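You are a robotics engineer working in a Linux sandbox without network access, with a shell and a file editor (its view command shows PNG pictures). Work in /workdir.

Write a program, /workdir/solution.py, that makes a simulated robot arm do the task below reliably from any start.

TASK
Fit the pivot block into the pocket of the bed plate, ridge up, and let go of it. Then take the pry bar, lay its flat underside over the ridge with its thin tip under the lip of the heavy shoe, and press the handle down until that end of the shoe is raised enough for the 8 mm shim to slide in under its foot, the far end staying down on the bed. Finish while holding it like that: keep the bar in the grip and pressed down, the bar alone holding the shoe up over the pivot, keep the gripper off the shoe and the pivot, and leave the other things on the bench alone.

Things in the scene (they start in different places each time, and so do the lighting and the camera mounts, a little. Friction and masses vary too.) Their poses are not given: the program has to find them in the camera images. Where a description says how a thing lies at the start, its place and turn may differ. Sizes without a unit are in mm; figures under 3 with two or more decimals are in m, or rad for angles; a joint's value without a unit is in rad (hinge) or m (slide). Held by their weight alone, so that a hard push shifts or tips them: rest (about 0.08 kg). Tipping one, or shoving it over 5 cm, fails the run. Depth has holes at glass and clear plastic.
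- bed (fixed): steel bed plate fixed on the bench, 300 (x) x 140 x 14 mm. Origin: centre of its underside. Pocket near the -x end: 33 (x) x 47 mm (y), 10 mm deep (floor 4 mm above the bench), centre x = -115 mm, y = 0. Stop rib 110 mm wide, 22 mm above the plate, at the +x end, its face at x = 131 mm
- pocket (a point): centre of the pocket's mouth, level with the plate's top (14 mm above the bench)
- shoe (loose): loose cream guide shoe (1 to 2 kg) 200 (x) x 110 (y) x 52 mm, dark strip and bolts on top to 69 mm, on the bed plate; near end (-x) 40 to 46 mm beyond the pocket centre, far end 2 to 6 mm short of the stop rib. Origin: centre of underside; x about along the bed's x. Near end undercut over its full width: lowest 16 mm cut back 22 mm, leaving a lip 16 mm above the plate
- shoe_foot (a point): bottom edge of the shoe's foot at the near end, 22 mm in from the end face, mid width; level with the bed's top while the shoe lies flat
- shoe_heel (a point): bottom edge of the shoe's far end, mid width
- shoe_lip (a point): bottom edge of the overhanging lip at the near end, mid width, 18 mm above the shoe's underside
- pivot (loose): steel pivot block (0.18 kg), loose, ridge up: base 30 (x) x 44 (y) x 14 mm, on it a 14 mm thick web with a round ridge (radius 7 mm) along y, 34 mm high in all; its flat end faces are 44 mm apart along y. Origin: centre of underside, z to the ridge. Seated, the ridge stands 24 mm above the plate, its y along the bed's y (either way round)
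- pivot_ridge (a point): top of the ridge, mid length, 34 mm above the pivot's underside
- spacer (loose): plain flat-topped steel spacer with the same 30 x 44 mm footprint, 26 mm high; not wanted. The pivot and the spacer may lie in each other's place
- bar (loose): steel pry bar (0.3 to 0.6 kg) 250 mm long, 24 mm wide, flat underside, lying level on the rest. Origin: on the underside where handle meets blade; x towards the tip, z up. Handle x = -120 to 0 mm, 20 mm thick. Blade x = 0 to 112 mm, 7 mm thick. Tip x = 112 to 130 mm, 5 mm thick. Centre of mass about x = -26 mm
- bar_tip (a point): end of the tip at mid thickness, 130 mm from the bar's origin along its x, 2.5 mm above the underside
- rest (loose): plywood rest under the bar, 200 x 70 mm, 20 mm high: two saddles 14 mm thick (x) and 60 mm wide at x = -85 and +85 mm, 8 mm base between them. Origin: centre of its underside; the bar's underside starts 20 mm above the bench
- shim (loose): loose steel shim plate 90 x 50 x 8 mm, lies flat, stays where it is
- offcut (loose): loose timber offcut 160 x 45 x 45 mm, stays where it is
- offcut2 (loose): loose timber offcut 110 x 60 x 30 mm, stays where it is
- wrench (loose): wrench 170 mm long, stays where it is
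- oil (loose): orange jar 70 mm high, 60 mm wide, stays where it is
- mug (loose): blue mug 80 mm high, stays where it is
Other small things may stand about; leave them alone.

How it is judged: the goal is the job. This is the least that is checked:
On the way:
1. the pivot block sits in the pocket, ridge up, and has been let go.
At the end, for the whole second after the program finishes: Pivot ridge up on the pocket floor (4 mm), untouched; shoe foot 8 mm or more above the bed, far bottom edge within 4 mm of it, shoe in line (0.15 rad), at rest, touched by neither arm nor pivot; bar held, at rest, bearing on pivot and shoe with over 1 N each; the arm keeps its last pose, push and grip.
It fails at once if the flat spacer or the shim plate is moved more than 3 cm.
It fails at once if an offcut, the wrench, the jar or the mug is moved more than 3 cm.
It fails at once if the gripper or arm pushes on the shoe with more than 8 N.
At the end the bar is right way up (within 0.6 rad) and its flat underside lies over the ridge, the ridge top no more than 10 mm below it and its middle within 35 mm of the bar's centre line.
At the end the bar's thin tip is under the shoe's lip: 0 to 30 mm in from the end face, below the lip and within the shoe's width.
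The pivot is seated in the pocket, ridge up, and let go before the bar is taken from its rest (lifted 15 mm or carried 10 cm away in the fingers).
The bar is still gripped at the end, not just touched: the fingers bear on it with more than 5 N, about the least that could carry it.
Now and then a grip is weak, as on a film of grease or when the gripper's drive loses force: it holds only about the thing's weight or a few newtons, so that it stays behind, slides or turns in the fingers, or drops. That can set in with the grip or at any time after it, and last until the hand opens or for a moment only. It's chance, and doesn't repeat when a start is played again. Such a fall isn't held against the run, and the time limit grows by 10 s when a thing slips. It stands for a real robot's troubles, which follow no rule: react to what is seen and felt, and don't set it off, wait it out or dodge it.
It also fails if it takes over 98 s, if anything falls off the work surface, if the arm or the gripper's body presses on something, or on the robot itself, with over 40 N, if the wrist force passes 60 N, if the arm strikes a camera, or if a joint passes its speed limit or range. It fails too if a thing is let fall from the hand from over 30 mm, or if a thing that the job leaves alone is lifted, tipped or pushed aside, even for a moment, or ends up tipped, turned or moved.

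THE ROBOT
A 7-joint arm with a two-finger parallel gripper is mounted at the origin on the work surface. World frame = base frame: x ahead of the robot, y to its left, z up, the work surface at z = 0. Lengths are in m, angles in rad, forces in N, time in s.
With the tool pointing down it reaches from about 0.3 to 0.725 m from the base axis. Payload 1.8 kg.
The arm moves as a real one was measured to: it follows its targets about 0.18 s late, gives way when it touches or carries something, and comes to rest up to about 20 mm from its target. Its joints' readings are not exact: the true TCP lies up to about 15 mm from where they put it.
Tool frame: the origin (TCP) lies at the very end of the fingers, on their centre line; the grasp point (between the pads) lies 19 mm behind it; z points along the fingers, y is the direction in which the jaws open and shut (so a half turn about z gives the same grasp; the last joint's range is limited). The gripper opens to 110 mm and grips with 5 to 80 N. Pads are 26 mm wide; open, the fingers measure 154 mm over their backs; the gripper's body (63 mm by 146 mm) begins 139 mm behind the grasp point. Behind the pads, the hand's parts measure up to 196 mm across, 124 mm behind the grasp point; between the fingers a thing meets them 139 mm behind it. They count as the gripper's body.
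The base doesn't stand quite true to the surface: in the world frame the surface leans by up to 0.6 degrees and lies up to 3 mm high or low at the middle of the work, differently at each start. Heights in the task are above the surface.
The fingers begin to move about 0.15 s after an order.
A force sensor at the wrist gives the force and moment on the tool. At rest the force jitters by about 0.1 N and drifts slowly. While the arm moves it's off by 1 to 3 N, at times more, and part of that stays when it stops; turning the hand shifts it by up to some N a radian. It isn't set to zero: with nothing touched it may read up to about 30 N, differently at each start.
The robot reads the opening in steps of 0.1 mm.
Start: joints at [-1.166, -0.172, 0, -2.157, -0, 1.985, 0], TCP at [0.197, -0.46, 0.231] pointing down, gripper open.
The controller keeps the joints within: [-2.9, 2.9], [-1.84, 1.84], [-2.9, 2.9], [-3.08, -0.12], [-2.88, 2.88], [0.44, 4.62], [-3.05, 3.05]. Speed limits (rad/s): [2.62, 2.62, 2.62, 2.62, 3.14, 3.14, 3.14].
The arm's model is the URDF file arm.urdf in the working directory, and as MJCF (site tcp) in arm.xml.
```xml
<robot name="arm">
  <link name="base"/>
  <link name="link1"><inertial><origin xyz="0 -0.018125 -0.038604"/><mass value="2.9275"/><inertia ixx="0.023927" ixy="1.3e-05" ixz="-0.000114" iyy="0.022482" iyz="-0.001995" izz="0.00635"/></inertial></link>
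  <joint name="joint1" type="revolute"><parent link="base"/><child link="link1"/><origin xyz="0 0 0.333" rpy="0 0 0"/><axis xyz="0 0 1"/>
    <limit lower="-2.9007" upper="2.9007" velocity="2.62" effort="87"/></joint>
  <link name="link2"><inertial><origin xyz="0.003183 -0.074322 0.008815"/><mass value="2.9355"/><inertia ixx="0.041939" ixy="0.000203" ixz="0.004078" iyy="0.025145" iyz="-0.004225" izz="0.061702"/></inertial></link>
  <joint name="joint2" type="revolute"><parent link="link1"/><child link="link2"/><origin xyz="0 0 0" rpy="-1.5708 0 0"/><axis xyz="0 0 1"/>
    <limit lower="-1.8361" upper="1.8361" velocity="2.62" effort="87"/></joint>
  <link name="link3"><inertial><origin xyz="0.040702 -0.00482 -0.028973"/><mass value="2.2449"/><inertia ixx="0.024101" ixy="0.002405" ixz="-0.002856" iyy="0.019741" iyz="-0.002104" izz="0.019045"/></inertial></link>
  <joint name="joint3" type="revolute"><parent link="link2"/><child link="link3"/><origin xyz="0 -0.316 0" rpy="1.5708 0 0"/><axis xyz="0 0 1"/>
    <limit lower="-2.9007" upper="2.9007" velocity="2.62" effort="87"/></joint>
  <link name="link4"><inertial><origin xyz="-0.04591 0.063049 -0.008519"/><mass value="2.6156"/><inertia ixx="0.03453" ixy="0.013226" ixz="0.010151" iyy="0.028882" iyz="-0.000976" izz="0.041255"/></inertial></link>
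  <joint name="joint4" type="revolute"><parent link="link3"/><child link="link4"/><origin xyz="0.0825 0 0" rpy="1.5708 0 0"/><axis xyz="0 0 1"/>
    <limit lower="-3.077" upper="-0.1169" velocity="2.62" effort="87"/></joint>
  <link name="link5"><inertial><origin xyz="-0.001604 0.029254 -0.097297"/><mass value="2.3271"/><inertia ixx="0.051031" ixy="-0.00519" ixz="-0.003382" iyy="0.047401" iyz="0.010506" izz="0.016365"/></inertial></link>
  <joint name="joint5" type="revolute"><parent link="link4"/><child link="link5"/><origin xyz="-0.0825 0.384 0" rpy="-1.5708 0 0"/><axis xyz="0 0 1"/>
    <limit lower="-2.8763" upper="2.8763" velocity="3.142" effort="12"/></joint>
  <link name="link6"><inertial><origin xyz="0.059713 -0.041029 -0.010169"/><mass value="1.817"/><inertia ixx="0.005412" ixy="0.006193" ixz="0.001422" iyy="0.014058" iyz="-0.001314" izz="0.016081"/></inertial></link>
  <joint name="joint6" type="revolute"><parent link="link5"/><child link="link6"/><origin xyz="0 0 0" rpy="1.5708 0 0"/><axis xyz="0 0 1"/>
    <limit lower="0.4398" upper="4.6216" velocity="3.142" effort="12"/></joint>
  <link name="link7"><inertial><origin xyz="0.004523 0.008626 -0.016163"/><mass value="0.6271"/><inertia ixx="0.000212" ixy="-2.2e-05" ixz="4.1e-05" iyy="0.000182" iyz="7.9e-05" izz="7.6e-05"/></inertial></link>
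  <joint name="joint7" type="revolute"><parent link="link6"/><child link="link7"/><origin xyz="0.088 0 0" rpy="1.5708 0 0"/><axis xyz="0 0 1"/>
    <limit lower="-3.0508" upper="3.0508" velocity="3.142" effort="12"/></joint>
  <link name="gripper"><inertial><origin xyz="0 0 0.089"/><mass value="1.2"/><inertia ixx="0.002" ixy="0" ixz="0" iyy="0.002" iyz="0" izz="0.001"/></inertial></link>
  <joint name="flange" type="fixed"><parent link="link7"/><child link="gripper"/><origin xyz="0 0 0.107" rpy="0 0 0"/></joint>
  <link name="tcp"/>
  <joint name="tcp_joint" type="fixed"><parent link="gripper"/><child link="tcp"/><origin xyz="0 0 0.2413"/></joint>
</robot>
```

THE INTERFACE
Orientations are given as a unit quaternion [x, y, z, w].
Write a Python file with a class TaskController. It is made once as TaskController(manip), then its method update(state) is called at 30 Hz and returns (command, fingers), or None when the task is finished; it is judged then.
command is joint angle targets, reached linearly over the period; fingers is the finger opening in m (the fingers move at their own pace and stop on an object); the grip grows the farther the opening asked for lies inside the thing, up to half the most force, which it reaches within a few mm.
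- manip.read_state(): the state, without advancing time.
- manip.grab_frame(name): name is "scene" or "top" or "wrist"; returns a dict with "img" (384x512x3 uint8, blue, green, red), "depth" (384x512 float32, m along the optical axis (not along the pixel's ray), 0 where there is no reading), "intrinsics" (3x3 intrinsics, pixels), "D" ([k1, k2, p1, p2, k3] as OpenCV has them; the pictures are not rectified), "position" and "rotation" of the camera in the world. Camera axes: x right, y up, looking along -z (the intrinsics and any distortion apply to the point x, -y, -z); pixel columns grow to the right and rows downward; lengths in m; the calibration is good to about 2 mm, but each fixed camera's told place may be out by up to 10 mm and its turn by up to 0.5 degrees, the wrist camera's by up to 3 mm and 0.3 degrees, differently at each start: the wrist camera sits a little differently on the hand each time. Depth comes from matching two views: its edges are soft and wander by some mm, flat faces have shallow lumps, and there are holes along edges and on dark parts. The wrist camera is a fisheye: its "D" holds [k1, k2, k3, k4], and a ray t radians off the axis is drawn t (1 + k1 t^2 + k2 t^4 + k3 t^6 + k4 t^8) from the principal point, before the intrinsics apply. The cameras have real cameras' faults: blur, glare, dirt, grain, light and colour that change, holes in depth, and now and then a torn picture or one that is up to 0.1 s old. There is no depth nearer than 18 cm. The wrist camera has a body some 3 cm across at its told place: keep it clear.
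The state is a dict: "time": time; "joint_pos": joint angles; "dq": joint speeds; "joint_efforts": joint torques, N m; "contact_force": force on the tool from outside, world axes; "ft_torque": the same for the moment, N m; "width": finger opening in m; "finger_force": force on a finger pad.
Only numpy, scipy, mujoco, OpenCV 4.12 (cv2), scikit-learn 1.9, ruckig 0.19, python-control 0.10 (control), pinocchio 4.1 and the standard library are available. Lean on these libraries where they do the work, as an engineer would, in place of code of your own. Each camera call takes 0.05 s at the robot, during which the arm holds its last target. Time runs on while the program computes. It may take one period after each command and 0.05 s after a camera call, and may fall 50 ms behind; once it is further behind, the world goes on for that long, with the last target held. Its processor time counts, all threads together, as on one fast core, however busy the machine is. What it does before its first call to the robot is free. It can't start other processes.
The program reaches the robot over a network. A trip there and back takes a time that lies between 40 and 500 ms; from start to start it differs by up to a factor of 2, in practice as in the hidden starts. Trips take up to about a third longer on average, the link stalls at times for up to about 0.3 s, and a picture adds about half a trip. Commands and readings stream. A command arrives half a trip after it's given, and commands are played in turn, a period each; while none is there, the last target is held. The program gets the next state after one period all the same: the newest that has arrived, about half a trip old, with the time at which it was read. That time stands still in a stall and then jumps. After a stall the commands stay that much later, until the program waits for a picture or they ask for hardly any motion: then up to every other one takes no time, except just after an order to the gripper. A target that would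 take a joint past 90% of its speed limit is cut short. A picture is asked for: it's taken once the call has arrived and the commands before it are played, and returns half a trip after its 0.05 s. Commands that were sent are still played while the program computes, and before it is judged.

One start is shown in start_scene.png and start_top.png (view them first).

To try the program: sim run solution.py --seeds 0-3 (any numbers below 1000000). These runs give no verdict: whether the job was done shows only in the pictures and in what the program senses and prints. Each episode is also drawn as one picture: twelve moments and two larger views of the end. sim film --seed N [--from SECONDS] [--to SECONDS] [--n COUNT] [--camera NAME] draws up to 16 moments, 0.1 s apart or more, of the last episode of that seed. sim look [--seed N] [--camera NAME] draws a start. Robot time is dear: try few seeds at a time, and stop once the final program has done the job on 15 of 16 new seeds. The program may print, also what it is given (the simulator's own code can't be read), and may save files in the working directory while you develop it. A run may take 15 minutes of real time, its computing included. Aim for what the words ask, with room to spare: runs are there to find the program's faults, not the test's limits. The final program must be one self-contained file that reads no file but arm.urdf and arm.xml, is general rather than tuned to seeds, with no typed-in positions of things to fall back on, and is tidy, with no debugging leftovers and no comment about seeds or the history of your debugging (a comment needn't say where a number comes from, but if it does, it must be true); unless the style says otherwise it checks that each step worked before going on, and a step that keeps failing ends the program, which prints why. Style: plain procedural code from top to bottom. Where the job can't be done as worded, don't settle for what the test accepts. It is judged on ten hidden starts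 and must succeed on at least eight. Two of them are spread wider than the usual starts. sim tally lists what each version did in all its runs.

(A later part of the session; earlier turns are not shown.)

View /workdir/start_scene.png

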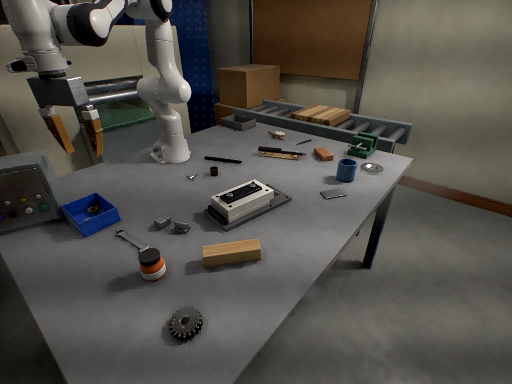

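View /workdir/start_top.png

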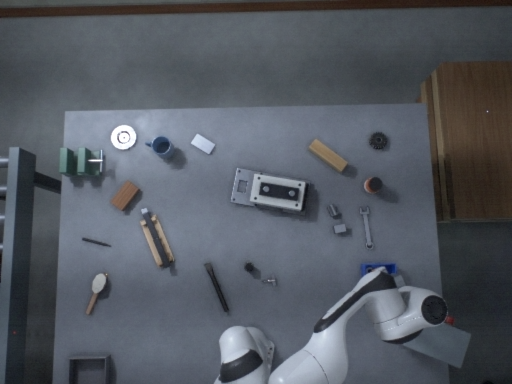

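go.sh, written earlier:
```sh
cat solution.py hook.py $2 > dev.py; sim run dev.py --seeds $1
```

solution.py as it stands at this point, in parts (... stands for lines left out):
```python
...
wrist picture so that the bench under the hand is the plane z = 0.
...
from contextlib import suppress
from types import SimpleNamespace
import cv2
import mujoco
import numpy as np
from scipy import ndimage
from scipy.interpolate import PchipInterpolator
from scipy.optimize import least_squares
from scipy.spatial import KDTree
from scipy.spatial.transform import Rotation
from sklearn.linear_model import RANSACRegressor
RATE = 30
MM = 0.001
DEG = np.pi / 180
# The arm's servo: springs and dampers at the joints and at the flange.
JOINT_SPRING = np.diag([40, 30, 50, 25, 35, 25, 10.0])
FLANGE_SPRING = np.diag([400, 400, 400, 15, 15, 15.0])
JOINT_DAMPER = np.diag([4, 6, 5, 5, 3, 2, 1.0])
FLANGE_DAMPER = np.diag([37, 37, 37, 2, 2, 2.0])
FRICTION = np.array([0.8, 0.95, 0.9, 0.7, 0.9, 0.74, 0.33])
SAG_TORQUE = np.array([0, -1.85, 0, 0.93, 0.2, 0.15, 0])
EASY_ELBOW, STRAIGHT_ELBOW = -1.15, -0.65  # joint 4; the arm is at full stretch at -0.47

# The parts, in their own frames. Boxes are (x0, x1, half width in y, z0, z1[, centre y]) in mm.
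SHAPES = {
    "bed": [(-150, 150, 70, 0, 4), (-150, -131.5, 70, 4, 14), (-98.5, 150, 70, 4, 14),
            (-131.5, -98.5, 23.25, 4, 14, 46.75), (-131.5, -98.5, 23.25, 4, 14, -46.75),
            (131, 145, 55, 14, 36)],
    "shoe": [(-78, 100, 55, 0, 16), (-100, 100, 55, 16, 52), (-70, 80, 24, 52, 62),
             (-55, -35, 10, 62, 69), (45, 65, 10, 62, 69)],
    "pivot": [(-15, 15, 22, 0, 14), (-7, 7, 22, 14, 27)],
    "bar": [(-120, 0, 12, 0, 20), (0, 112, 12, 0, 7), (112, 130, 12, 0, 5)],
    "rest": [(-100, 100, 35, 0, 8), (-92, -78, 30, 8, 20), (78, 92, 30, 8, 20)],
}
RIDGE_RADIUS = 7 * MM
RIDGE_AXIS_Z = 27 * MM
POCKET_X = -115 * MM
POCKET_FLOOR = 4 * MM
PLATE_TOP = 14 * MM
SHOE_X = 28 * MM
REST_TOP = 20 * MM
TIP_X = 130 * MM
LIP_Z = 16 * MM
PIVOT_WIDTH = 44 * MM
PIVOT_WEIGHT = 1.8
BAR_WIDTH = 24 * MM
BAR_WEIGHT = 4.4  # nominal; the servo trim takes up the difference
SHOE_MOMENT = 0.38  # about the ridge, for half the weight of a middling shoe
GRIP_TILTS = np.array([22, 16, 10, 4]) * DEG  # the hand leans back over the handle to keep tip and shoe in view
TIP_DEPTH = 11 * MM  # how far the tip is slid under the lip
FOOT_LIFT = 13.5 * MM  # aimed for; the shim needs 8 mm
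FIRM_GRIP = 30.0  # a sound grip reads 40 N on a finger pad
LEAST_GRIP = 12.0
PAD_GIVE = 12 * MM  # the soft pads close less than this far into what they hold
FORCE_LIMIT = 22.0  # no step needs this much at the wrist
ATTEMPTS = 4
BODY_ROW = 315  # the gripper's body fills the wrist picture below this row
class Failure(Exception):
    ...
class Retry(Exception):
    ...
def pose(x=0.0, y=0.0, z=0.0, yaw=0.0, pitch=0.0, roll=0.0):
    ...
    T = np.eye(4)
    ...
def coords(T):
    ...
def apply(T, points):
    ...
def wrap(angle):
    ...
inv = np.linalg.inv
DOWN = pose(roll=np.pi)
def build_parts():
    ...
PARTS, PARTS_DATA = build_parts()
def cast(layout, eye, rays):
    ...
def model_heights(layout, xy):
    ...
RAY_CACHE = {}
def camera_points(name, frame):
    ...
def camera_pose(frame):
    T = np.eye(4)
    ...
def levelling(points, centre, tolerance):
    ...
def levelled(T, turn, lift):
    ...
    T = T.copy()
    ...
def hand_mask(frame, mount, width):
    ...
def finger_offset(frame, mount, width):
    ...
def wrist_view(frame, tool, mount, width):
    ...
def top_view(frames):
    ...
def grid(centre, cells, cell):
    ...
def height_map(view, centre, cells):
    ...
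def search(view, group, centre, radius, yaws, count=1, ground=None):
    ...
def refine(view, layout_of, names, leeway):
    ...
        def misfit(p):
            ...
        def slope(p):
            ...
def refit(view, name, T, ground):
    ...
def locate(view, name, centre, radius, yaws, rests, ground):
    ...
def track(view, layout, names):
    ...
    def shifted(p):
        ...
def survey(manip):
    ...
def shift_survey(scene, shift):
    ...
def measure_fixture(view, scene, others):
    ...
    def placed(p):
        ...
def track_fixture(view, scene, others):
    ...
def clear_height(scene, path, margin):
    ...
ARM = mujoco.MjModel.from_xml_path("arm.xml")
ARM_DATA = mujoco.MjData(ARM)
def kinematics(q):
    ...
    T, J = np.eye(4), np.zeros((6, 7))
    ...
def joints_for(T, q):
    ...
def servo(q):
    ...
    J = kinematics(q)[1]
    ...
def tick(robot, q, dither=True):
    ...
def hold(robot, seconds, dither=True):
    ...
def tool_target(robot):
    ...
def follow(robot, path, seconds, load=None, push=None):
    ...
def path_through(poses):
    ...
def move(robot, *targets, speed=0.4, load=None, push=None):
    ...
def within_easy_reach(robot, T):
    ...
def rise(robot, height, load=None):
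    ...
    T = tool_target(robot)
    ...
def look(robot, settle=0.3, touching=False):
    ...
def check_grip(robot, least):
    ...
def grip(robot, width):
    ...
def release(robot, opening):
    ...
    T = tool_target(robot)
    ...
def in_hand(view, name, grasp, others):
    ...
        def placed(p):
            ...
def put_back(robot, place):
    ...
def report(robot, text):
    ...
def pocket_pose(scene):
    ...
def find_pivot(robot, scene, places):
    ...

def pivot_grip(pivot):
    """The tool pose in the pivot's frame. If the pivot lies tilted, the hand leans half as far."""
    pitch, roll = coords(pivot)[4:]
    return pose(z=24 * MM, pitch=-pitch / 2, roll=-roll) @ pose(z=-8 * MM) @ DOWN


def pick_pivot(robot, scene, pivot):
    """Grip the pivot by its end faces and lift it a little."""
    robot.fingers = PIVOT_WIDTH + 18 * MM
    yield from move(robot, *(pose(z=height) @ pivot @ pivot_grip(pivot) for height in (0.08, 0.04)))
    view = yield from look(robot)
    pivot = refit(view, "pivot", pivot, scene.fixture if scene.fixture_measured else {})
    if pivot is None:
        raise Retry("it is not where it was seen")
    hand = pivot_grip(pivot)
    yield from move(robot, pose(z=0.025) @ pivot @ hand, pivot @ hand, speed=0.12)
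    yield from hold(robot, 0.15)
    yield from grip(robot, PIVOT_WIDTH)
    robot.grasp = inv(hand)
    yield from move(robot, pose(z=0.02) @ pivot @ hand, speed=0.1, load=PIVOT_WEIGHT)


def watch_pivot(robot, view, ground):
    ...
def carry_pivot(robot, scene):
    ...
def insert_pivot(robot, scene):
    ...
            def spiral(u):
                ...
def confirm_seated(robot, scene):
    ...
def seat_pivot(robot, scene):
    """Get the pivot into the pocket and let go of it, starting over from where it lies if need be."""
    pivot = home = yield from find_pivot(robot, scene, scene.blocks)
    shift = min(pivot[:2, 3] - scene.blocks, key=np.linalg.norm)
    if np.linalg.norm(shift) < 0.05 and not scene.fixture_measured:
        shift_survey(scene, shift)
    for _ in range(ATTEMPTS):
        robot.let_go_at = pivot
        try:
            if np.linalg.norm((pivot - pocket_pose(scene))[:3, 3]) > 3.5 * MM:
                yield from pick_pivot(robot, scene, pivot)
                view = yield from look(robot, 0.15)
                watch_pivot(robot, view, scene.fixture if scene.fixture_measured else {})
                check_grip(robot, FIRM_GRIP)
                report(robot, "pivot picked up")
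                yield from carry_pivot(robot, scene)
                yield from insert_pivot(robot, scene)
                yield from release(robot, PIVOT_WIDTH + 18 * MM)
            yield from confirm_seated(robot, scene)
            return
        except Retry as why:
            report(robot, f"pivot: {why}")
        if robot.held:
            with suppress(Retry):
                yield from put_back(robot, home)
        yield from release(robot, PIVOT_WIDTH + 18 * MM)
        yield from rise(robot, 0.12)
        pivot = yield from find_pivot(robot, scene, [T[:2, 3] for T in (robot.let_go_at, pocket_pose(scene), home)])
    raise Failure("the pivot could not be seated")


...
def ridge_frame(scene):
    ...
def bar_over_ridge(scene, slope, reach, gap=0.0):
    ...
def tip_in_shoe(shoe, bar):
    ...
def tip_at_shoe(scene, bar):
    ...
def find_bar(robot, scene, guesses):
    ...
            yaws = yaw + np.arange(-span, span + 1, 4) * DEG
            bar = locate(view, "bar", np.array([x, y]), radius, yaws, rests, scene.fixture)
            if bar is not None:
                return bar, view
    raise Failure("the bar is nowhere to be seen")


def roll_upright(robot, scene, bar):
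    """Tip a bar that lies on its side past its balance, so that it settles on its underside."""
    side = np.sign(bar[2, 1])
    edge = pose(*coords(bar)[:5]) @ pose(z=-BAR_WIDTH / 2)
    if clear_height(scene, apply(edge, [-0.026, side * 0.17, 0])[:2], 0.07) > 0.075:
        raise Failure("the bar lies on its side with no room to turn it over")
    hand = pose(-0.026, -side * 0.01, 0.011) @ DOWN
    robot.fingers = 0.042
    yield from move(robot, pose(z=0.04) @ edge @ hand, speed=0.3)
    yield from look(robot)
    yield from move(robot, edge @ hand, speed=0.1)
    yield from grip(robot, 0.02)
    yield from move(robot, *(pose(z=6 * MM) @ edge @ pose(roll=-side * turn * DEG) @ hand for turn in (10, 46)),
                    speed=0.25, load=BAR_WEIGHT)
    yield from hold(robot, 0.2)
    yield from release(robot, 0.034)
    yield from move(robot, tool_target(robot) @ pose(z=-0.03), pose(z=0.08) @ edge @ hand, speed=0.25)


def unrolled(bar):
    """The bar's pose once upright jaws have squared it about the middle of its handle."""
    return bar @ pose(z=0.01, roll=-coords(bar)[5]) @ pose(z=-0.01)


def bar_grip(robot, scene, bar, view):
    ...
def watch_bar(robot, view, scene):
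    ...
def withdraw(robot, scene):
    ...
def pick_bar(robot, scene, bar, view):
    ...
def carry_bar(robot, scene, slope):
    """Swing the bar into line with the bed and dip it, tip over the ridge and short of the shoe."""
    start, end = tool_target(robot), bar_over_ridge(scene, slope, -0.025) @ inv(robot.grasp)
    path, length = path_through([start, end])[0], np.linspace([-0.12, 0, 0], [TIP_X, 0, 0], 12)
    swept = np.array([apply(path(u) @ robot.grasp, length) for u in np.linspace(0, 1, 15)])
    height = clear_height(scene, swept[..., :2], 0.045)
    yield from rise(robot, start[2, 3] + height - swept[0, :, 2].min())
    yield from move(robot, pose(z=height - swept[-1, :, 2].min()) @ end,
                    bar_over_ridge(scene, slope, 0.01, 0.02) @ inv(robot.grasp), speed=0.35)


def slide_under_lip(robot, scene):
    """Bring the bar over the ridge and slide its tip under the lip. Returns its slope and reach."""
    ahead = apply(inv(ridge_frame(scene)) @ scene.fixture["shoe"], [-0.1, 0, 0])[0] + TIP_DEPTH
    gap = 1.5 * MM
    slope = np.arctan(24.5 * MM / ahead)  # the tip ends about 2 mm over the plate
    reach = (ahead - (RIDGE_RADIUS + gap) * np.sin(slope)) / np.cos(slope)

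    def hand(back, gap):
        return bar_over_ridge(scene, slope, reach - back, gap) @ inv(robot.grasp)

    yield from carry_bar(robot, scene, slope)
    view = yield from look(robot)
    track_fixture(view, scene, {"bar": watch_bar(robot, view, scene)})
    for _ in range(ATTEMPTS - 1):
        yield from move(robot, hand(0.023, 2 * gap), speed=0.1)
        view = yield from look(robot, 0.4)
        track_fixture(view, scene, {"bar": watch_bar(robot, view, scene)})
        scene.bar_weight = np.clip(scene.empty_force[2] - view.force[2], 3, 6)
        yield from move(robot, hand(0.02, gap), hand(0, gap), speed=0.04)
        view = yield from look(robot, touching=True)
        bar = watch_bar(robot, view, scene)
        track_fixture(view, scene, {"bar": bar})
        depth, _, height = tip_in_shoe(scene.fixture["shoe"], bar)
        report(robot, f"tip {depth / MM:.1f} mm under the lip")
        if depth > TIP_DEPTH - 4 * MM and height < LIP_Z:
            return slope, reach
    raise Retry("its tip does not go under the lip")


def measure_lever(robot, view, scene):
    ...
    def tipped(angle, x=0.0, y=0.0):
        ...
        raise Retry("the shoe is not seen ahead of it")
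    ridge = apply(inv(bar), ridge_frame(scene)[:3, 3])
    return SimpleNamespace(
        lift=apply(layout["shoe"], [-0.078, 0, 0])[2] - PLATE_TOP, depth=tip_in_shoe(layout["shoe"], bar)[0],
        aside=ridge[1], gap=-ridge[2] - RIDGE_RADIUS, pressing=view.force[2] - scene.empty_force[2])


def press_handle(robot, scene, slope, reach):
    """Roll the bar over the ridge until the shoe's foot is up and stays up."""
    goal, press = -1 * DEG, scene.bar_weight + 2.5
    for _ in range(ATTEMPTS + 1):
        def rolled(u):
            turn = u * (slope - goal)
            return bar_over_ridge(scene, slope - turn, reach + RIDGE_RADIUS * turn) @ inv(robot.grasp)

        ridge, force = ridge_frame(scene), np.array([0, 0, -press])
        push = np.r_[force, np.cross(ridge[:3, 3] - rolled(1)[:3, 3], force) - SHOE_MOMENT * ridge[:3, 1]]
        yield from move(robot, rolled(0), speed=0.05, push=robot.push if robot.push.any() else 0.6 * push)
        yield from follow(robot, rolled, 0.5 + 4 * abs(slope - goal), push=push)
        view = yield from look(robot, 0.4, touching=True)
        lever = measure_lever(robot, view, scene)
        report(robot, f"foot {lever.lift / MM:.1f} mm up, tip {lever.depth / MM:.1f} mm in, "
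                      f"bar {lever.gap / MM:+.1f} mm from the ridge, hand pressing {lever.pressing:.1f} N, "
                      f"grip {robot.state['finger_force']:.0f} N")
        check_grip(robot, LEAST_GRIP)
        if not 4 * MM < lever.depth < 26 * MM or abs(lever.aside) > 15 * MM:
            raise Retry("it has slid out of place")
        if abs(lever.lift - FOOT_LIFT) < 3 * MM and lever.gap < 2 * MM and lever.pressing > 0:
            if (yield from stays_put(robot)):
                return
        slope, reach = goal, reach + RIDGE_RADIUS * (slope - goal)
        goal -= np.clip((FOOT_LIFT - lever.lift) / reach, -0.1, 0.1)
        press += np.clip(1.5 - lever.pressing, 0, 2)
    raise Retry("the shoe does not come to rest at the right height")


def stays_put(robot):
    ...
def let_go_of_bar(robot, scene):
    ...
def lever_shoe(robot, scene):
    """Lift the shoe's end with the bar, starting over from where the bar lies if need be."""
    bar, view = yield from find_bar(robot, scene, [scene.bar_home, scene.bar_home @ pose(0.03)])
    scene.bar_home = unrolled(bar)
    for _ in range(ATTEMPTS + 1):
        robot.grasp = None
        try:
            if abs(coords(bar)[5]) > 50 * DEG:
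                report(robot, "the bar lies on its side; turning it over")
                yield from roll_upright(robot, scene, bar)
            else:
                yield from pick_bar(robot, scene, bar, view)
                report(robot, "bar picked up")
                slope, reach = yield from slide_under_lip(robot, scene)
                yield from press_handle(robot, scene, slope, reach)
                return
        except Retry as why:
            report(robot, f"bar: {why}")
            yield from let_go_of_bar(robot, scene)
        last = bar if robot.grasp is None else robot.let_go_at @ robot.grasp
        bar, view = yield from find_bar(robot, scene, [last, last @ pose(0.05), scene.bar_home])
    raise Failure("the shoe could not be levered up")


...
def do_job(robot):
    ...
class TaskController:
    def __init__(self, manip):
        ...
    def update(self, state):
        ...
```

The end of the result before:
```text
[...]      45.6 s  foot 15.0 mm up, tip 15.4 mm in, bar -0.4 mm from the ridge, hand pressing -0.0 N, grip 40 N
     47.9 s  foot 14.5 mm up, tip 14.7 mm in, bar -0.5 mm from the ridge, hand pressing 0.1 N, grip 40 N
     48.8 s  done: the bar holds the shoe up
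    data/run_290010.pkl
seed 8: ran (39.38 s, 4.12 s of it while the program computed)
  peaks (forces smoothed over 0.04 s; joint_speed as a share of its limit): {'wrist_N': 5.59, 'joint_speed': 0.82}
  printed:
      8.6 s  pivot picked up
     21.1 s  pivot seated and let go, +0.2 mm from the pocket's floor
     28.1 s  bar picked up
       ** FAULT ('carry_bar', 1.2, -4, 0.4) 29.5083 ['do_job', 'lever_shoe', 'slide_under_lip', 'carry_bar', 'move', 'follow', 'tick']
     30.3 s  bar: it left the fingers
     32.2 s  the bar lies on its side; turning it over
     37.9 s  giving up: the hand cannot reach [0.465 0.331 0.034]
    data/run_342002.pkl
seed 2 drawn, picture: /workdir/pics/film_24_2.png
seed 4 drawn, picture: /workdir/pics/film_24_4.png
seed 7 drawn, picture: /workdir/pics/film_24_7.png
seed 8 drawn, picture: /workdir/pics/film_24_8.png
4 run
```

```bash
cd /workdir; cat > t6.py <<'E'
import sys,pickle,glob
from solution import *
np.set_printoptions(precision=2,suppress=True,linewidth=200)
for fn in sorted(glob.glob('data/run*')):
    log,fr,top=pickle.load(open(fn,'rb')); Q=np.array([q for _,_,q in log]); C=np.array([r[0] for _,r,_ in log])
    sv=[np.linalg.svd(np.delete(kinematics(q)[1],2,1))[1][-1] for q in Q[::5]]; i=np.argmin(sv)
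    print(fn,'min sv %.3f'%min(sv),Q[i*5],'cmd speed',np.abs(np.diff(C,axis=0)).max(0)*30,'q7',Q[:,6].min().round(2),Q[:,6].max().round(2))
log,fr,top=pickle.load(open('data/run_342002.pkl','rb')); Q=np.array([q for _,_,q in log]); print(Q[-25::3])
def ik(T,q,w):
    for _ in range(8):
        now,J=kinematics(q); e=np.r_[T[:3,3]-now[:3,3],Rotation.from_matrix(T[:3,:3]@now[:3,:3].T).as_rotvec()]
        W=np.array([1,1,w,1,1,1,1]); q=q+W*np.linalg.lstsq(J*W,e,rcond=1e-4)[0]
    return q
for w in 0,.3,1:
  print('w',w)
  for xy in (.47,.3),(.4,.25),(.6,.25):
   for yaw in (0,-.7,-1.3):
    for s in 1,-1:
        q=np.array([.5,.1,0,-2.3,0,2.4,1.]); T0=pose(*xy,.02,yaw); p=path_through([kinematics(q)[0],T0@DOWN])[0]
        for u in np.linspace(0,1,15): q=ik(p(u),q,w)
        qs=[q]
        for a in np.linspace(0,46,24): qs.append(ik(T0@pose(roll=s*a*DEG)@DOWN,qs[-1],w))
        r=np.abs(np.diff(qs,axis=0)).max()/(2*DEG)
        if r>3 or qs[-1][3]>-.65: print(xy,yaw,s,round(r,1),qs[-1])
E
python t6.py
```

```text
data/run_290010.pkl min sv 0.150 [ 0.58  0.53  0.   -1.65 -0.32  1.89  2.51] cmd speed [2.4  1.76 0.95 1.5  1.66 1.78 2.09] q7 0.0 2.53
data/run_312641.pkl min sv 0.163 [ 0.06 -0.5   0.   -2.93 -0.03  2.45  1.14] cmd speed [1.74 2.65 0.97 1.69 1.42 1.92 2.23] q7 -0.36 2.41
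data/run_314043.pkl min sv 0.119 [ 0.57  0.72  0.   -1.38 -0.29  1.8   2.52] cmd speed [1.66 2.02 0.91 1.46 1.74 1.8  2.25] q7 0.0 2.52
data/run_314052.pkl min sv 0.054 [ 0.34  0.92  0.   -0.86 -0.22  1.65  2.24] cmd speed [1.52 1.47 0.8  1.67 1.4  1.78 2.05] q7 0.0 2.27
data/run_314474.pkl min sv 0.105 [ 0.53  0.09  0.   -2.55 -0.94  2.85  1.58] cmd speed [2.01 2.07 0.91 1.81 2.22 1.37 2.11] q7 0.0 2.45
data/run_316256.pkl min sv 0.042 [ 0.39  0.07  0.   -2.65 -0.89  3.11  1.08] cmd speed [1.39 2.23 0.9  1.76 2.21 1.89 2.02] q7 0.0 2.15
data/run_342002.pkl min sv 0.052 [ 0.58  0.18  0.   -2.51 -0.63  3.08  0.7 ] cmd speed [ 4.5   3.14  1.6   7.35 21.94  2.73 20.21] q7 0.0 2.74
data/run_351687.pkl min sv 0.081 [ 0.67 -0.09  0.   -2.79 -0.5   2.97  0.79] cmd speed [1.88 1.93 0.9  2.69 1.52 2.05 1.86] q7 0.0 2.3
[[ 0.62  0.29  0.   -2.15 -0.01  2.47  1.67]
 [ 0.62  0.28  0.   -2.18 -0.01  2.5   1.67]
 [ 0.62  0.26  0.   -2.21 -0.02  2.54  1.68]
 [ 0.62  0.23  0.   -2.26 -0.02  2.6   1.69]
 [ 0.62  0.2   0.   -2.32 -0.04  2.68  1.7 ]
 [ 0.62  0.17  0.   -2.4  -0.07  2.79  1.73]
 [ 0.61  0.14  0.   -2.48 -0.13  2.92  1.79]
 [ 0.58  0.13  0.   -2.56 -0.35  3.08  1.97]
 [ 0.45  0.16  0.   -2.51 -1.24  3.18  2.74]]
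w 0
(0.47, 0.3) -0.7 1 6.6 [ 0.5   0.14  0.   -2.56  2.44  2.72 -1.18]
(0.47, 0.3) -0.7 -1 9.4 [ 0.67  1.39  0.   -0.36 -0.17  0.96  1.34]
(0.47, 0.3) -1.3 1 6.6 [ 0.64  0.14  0.   -2.56 -2.46  2.72  4.33]
(0.47, 0.3) -1.3 -1 194.9 [ 0.41  4.99  0.    6.23  0.42 -1.99  2.3 ]
(0.4, 0.25) -0.7 1 7.2 [ 0.44 -0.04  0.   -2.82  2.46  2.65 -1.25]
(0.4, 0.25) -1.3 1 7.7 [ 0.66 -0.04  0.   -2.82 -2.51  2.66  4.42]
(0.6, 0.25) -0.7 1 4.1 [ 0.3   0.34  0.   -2.28  2.    2.7  -0.89]
(0.6, 0.25) -0.7 -1 2427.5 [  7.67  -5.88   0.   -13.62  19.48  29.11 144.41]
(0.6, 0.25) -1.3 1 9.6 [ 0.4   0.34  0.   -2.24 -2.77  2.89  4.44]
(0.6, 0.25) -1.3 -1 6068.0 [  48.25   44.7     0.    -11.34 -127.56  143.78  180.14]
w 0.3
(0.47, 0.3) -0.7 1 6.7 [ 0.43  0.14  0.07 -2.56  2.45  2.73 -1.2 ]
(0.47, 0.3) -0.7 -1 8.6 [ 0.69  1.55 -0.07 -0.06  0.03  0.8   1.46]
(0.47, 0.3) -1.3 1 6.8 [ 0.72  0.14 -0.07 -2.56 -2.46  2.73  4.35]
(0.47, 0.3) -1.3 -1 6.4 [ 0.45  1.37  0.05 -0.39  0.12  0.97  1.81]
(0.4, 0.25) -0.7 1 7.2 [ 0.47 -0.04 -0.02 -2.82  2.46  2.65 -1.26]
(0.4, 0.25) -1.3 1 7.7 [ 0.64 -0.04  0.03 -2.82 -2.51  2.66  4.42]
(0.6, 0.25) -0.7 1 4.2 [ 0.19  0.34  0.11 -2.27  2.    2.73 -0.91]
(0.6, 0.25) -0.7 -1 2673.7 [-14.6   -2.15  -7.92  54.   159.27 -44.46 -19.79]
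(0.6, 0.25) -1.3 1 14.5 [ 1.45  0.94 -1.14 -2.5  -0.55  3.95  2.76]
(0.6, 0.25) -1.3 -1 2146.3 [ 89.12 121.2  -30.22  12.8  -40.74 -51.05  49.83]
w 1
(0.47, 0.3) -0.7 1 9.0 [ 0.05  0.16  0.43 -2.55  2.48  2.76 -1.27]
(0.47, 0.3) -0.7 -1 1240.0 [-28.29  13.6  -43.36 -28.77  23.49  -2.68  -8.91]
(0.47, 0.3) -1.3 1 10.6 [ 1.13  0.17 -0.47 -2.55 -2.5   2.77  4.43]
(0.47, 0.3) -1.3 -1 1591.3 [-59.05  56.57 -17.46 -15.78 -40.36  34.2   -5.78]
(0.4, 0.25) -0.7 1 7.2 [ 0.59 -0.04 -0.15 -2.82  2.46  2.65 -1.26]
(0.4, 0.25) -1.3 1 7.7 [ 0.51 -0.04  0.16 -2.82 -2.51  2.66  4.42]
(0.6, 0.25) -0.7 1 4.4 [-0.94  1.11  1.34 -2.37  0.97  3.61 -0.51]
(0.6, 0.25) -0.7 -1 12618.8 [-236.63  161.82 -249.95  477.69  372.92  180.62 -248.26]
(0.6, 0.25) -1.3 -1 2887.7 [ -6.37 -18.56 -20.5    0.59  -0.86  53.8  -55.87]
```

```bash
cd /workdir; python - <<'E'
exec(open('ed.py').read())
between('def move(','def rise','''def joint_path(robot, path, steps=24):
    """Joint angles at even steps along a path that starts where the arm is."""
    turn, lift = robot.level
    joints = [robot.q]
    for u in np.linspace(0, 1, steps + 1)[1:]:
        joints.append(joints_for(levelled(path(u), turn.T, -lift), joints[-1]))
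    return np.array(joints)


def move(robot, *targets, speed=0.4, load=None, push=None):
    """Move the TCP through the target poses without stopping, slowly enough for every joint."""
    path, length = path_through([tool_target(robot), *targets])
    steps = np.diff(joint_path(robot, path), axis=0)
    seconds = max(0.35, 1.875 * length / speed, 2.4 * np.sqrt(length * len(targets)),
                  1.875 * np.abs(steps).max() * len(steps) / JOINT_SPEED)
    yield from follow(robot, path, seconds, load, push)


def within_easy_reach(robot, T):
    """Whether the arm gets to T with its elbow and its wrist still well bent."""
    try:
        q = joint_path(robot, path_through([tool_target(robot), T])[0])[-1]
    except Failure:
        return False
    return q[3] < EASY_ELBOW and q[5] < EASY_WRIST


''')
rep("is at full stretch at -0.47\n","is at full stretch at -0.47\nEASY_WRIST = 2.85  # joint 6; the wrist is singular at pi\nJOINT_SPEED = 1.8\n")
between('def roll_upright','def unrolled','''def swept_by(start, end, grasp):
    """Points along the held bar at even steps of a move from one tool pose to another."""
    path, length = path_through([start, end])[0], np.linspace([-0.12, 0, 0], [TIP_X, 0, 0], 24)
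    return np.array([apply(path(u) @ grasp, length) for u in np.linspace(0, 1, 15)])


def roll_upright(robot, scene, bar, view):
    """Tip a bar that lies on its side past its balance, so that it settles on its underside.

    It is first swung to point away from the base, where the wrist can lean sideways freely.
    """
    side = np.sign(bar[2, 1])
    edge = pose(*coords(bar)[:5]) @ pose(-0.026, 0, -BAR_WIDTH / 2)
    hand = pose(0, -side * 0.01, 0.011) @ DOWN
    x, y, _, yaw = coords(edge)[:4]
    azimuth = np.arctan2(y, x)
    swung = pose(x, y, 0, azimuth + np.clip(wrap(yaw - azimuth), -0.4, 0.4))
    swept = swept_by(edge @ hand, swung @ hand, inv(edge @ hand) @ bar)[..., :2]
    ground = view.points[np.abs(apply(inv(edge), view.points)[:, 1]) > 0.03]
    swung[2, 3] = np.max(ground[KDTree(swept[-1]).query(ground[:, :2])[0] < 0.015, 2], initial=0) + 3 * MM
    if swung[2, 3] > 0.03 or clear_height(scene, apply(swung, [0, side * 0.17, 0])[:2], 0.06) > 0.08:
        raise Failure("the bar lies on its side with no room to turn it over")
    robot.fingers = 0.042
    yield from move(robot, pose(z=0.04) @ edge @ hand, speed=0.3)
    yield from look(robot)
    yield from move(robot, edge @ hand, speed=0.1)
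    yield from grip(robot, 0.02)
    height = clear_height(scene, swept, 0.04) + 0.011
    yield from rise(robot, height, load=BAR_WEIGHT)
    yield from move(robot, pose(z=height - 0.011 - swung[2, 3]) @ swung @ hand)
    yield from move(robot, swung @ pose(z=3 * MM, roll=-side * 46 * DEG) @ hand, speed=0.3)
    yield from hold(robot, 0.2)
    yield from release(robot, 0.034)
    yield from move(robot, tool_target(robot) @ pose(z=-0.03), pose(z=0.09) @ swung @ hand, speed=0.3)
    return swung @ pose(0.026)


''')
rep('''    path, length = path_through([start, end])[0], np.linspace([-0.12, 0, 0], [TIP_X, 0, 0], 12)
    swept = np.array([apply(path(u) @ robot.grasp, length) for u in np.linspace(0, 1, 15)])
''','''    swept = swept_by(start, end, robot.grasp)
''')
rep("yield from roll_upright(robot, scene, bar)","bar = yield from roll_upright(robot, scene, bar, view)")
rep('''    for _ in range(ATTEMPTS + 1):
        def rolled''','''    for attempt in range(ATTEMPTS + 1):
        def rolled''')
rep('''        if abs(lever.lift - FOOT_LIFT) < 3 * MM and lever.gap < 2 * MM and lever.pressing > 0:
            if (yield from stays_put(robot)):
                return
''','''        # A heavy bar outweighs a light shoe, and a grip that lets it turn can then add no force.
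        least_press = 0.0 if attempt < 2 else 1.5 - scene.bar_weight
        if abs(lever.lift - FOOT_LIFT) < 3 * MM and lever.gap < 2 * MM and lever.pressing > least_press:
            if (yield from stays_put(robot)):
                return
''')
rep("        press += np.clip(1.5 - lever.pressing, 0, 2)\n","        press += np.clip(1.5 - lever.pressing, 0, 1.5) * (attempt < 2)\n")
rep("goal, press = -1 * DEG,","goal, press = -0.5 * DEG,")
save()
E
cat > faults.txt <<'E'
FAULTS={342002:[("carry_bar",1.2,-4,.4)], 316256:[("press_handle",0.1,-4,.9)], 312641:[("pick_pivot",3.0,-4,.5),("pick_bar",3.7,-4,.6)], 314043:[("slide_under_lip",4.6,-4,.6)]}
E
sh go.sh 1,3,4,8 fault.py > o.txt; grep -v "fit \[" o.txt | grep -v "look "
```

```text
seed 1: ran (55.78 s, 5.47 s of it while the program computed)
  peaks (forces smoothed over 0.04 s; joint_speed as a share of its limit): {'wrist_N': 7.36, 'joint_speed': 0.45}
  printed:
      7.8 s  pivot picked up
     18.9 s  pivot seated and let go, +0.2 mm from the pocket's floor
     25.3 s  bar picked up
     32.9 s  tip 13.2 mm under the lip
       ** FAULT ('press_handle', 0.1, -4, 0.9) 33.1583 ['do_job', 'lever_shoe', 'press_handle', 'move', 'follow', 'tick']
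     34.4 s  bar: it left the fingers
     44.1 s  bar picked up
     49.7 s  tip 11.7 mm under the lip
     53.2 s  foot 14.4 mm up, tip 15.8 mm in, bar -0.2 mm from the ridge, hand pressing 1.1 N, grip 40 N
     54.4 s  done: the bar holds the shoe up
    data/run_316256.pkl
seed 3: ran (44.16 s, 3.68 s of it while the program computed)
  peaks (forces smoothed over 0.04 s; joint_speed as a share of its limit): {'wrist_N': 7.12, 'joint_speed': 0.57}
  printed:
       ** FAULT ('pick_pivot', 3.0, -4, 0.5) 6.7667 ['do_job', 'seat_pivot', 'pick_pivot', 'move', 'follow', 'tick']
     10.6 s  pivot picked up
     24.1 s  pivot seated and let go, +0.0 mm from the pocket's floor
     30.9 s  bar picked up
     38.1 s  tip 11.3 mm under the lip
     41.7 s  foot 13.9 mm up, tip 16.5 mm in, bar -0.3 mm from the ridge, hand pressing 1.3 N, grip 40 N
     42.6 s  done: the bar holds the shoe up
    data/run_312641.pkl
seed 4: ran (55.03 s, 4.97 s of it while the program computed)
  peaks (forces smoothed over 0.04 s; joint_speed as a share of its limit): {'wrist_N': 7.28, 'joint_speed': 0.56}
  printed:
      7.6 s  pivot picked up
     20.4 s  pivot seated and let go, -0.1 mm from the pocket's floor
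     27.6 s  bar picked up
       ** FAULT ('slide_under_lip', 4.6, -4, 0.6) 32.825 ['do_job', 'lever_shoe', 'slide_under_lip', 'look', 'hold', 'tick']
     34.5 s  bar: it left the fingers
     42.0 s  bar picked up
     49.0 s  tip 11.1 mm under the lip
     52.5 s  foot 13.1 mm up, tip 16.2 mm in, bar -0.7 mm from the ridge, hand pressing 2.2 N, grip 40 N
     53.6 s  done: the bar holds the shoe up
    data/run_314043.pkl
seed 8: ran (50.12 s, 4.32 s of it while the program computed)
  peaks (forces smoothed over 0.04 s; joint_speed as a share of its limit): {'wrist_N': 6.32, 'joint_speed': 0.5}
  printed:
      9.3 s  pivot picked up
     21.9 s  pivot seated and let go, -0.0 mm from the pocket's floor
     28.6 s  bar picked up
       ** FAULT ('carry_bar', 1.2, -4, 0.4) 29.8833 ['do_job', 'lever_shoe', 'slide_under_lip', 'carry_bar', 'move', 'follow', 'tick']
     30.7 s  bar: it left the fingers
     37.2 s  bar picked up
     43.9 s  tip 12.2 mm under the lip
     47.6 s  foot 14.2 mm up, tip 14.9 mm in, bar -0.5 mm from the ridge, hand pressing 1.1 N, grip 40 N
     48.7 s  done: the bar holds the shoe up
    data/run_342002.pkl
seed 1 drawn, picture: /workdir/pics/film_28_1.png
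seed 3 drawn, picture: /workdir/pics/film_28_3.png
seed 4 drawn, picture: /workdir/pics/film_28_4.png
seed 8 drawn, picture: /workdir/pics/film_28_8.png
4 run
```

```bash
cd /workdir; cat > faults.txt <<'E'
FAULTS={342002:[("carry_bar",1.1,-4,.4),("carry_bar",1.0,-4,.4)], 316256:[("carry_bar",1.3,-6,.4)], 312641:[("carry_bar",1.5,-4,.4)], 314474:[("carry_bar",1.1,-6,.4)]}
E
sh go.sh 1,3,5,8 fault.py > o.txt; grep -v "fit \[" o.txt | grep -v "look "; sim film --seed 4 --from 48 --to 54.5 --n 2 --camera scene
```

```text
seed 1: ran (45.45 s, 4.29 s of it while the program computed)
  peaks (forces smoothed over 0.04 s; joint_speed as a share of its limit): {'wrist_N': 7.16, 'joint_speed': 0.4}
  printed:
      7.8 s  pivot picked up
     17.5 s  pivot seated and let go, +0.1 mm from the pocket's floor
     23.9 s  bar picked up
       ** FAULT ('carry_bar', 1.3, -6, 0.4) 25.475 ['do_job', 'lever_shoe', 'slide_under_lip', 'carry_bar', 'move', 'follow', 'tick']
     26.3 s  bar: it left the fingers
     32.8 s  bar picked up
     39.4 s  tip 12.8 mm under the lip
     43.0 s  foot 14.0 mm up, tip 15.8 mm in, bar -0.2 mm from the ridge, hand pressing 1.0 N, grip 40 N
     44.0 s  done: the bar holds the shoe up
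    data/run_316256.pkl
seed 3: ran (53.74 s, 4.39 s of it while the program computed)
  peaks (forces smoothed over 0.04 s; joint_speed as a share of its limit): {'wrist_N': 7.47, 'joint_speed': 0.57}
  printed:
     10.6 s  pivot picked up
     24.9 s  pivot seated and let go, -0.4 mm from the pocket's floor
     31.8 s  bar picked up
       ** FAULT ('carry_bar', 1.5, -4, 0.4) 33.4417 ['do_job', 'lever_shoe', 'slide_under_lip', 'carry_bar', 'move', 'follow', 'tick']
     34.3 s  bar: it left the fingers
     41.1 s  bar picked up
     47.6 s  tip 11.9 mm under the lip
     51.2 s  foot 14.6 mm up, tip 17.9 mm in, bar -0.2 mm from the ridge, hand pressing 1.3 N, grip 40 N
     52.2 s  done: the bar holds the shoe up
    data/run_312641.pkl
seed 5: ran (44.77 s, 9.17 s of it while the program computed)
  peaks (forces smoothed over 0.04 s; joint_speed as a share of its limit): {'wrist_N': 5.94, 'joint_speed': 0.55}
  printed:
     10.3 s  pivot picked up
     23.0 s  pivot seated and let go, -0.4 mm from the pocket's floor
     30.6 s  bar picked up
       ** FAULT ('carry_bar', 1.1, -6, 0.4) 31.8333 ['do_job', 'lever_shoe', 'slide_under_lip', 'carry_bar', 'move', 'follow', 'tick']
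     32.6 s  bar: it left the fingers
     41.2 s  giving up: the bar is nowhere to be seen
    data/run_314474.pkl
seed 8: ran (95.87 s, 29.7 s of it while the program computed)
  peaks (forces smoothed over 0.04 s; joint_speed as a share of its limit): {'wrist_N': 5.63, 'joint_speed': 0.59}
  printed:
      9.4 s  pivot picked up
     22.0 s  pivot seated and let go, +0.4 mm from the pocket's floor
     28.9 s  bar picked up
       ** FAULT ('carry_bar', 1.1, -4, 0.4) 30.2167 ['do_job', 'lever_shoe', 'slide_under_lip', 'carry_bar', 'move', 'follow', 'tick']
     31.0 s  bar: it left the fingers
     43.8 s  bar: it is not where it was seen
     57.7 s  bar: it is not where it was seen
     70.3 s  bar: it is not where it was seen
     83.5 s  bar: it is not where it was seen
     92.7 s  giving up: the shoe could not be levered up
    data/run_342002.pkl
seed 1 drawn, picture: /workdir/pics/film_32_1.png
seed 3 drawn, picture: /workdir/pics/film_32_3.png
seed 5 drawn, picture: /workdir/pics/film_32_5.png
seed 8 drawn, picture: /workdir/pics/film_32_8.png
4 run
picture: /workdir/pics/part_0_4.png
```

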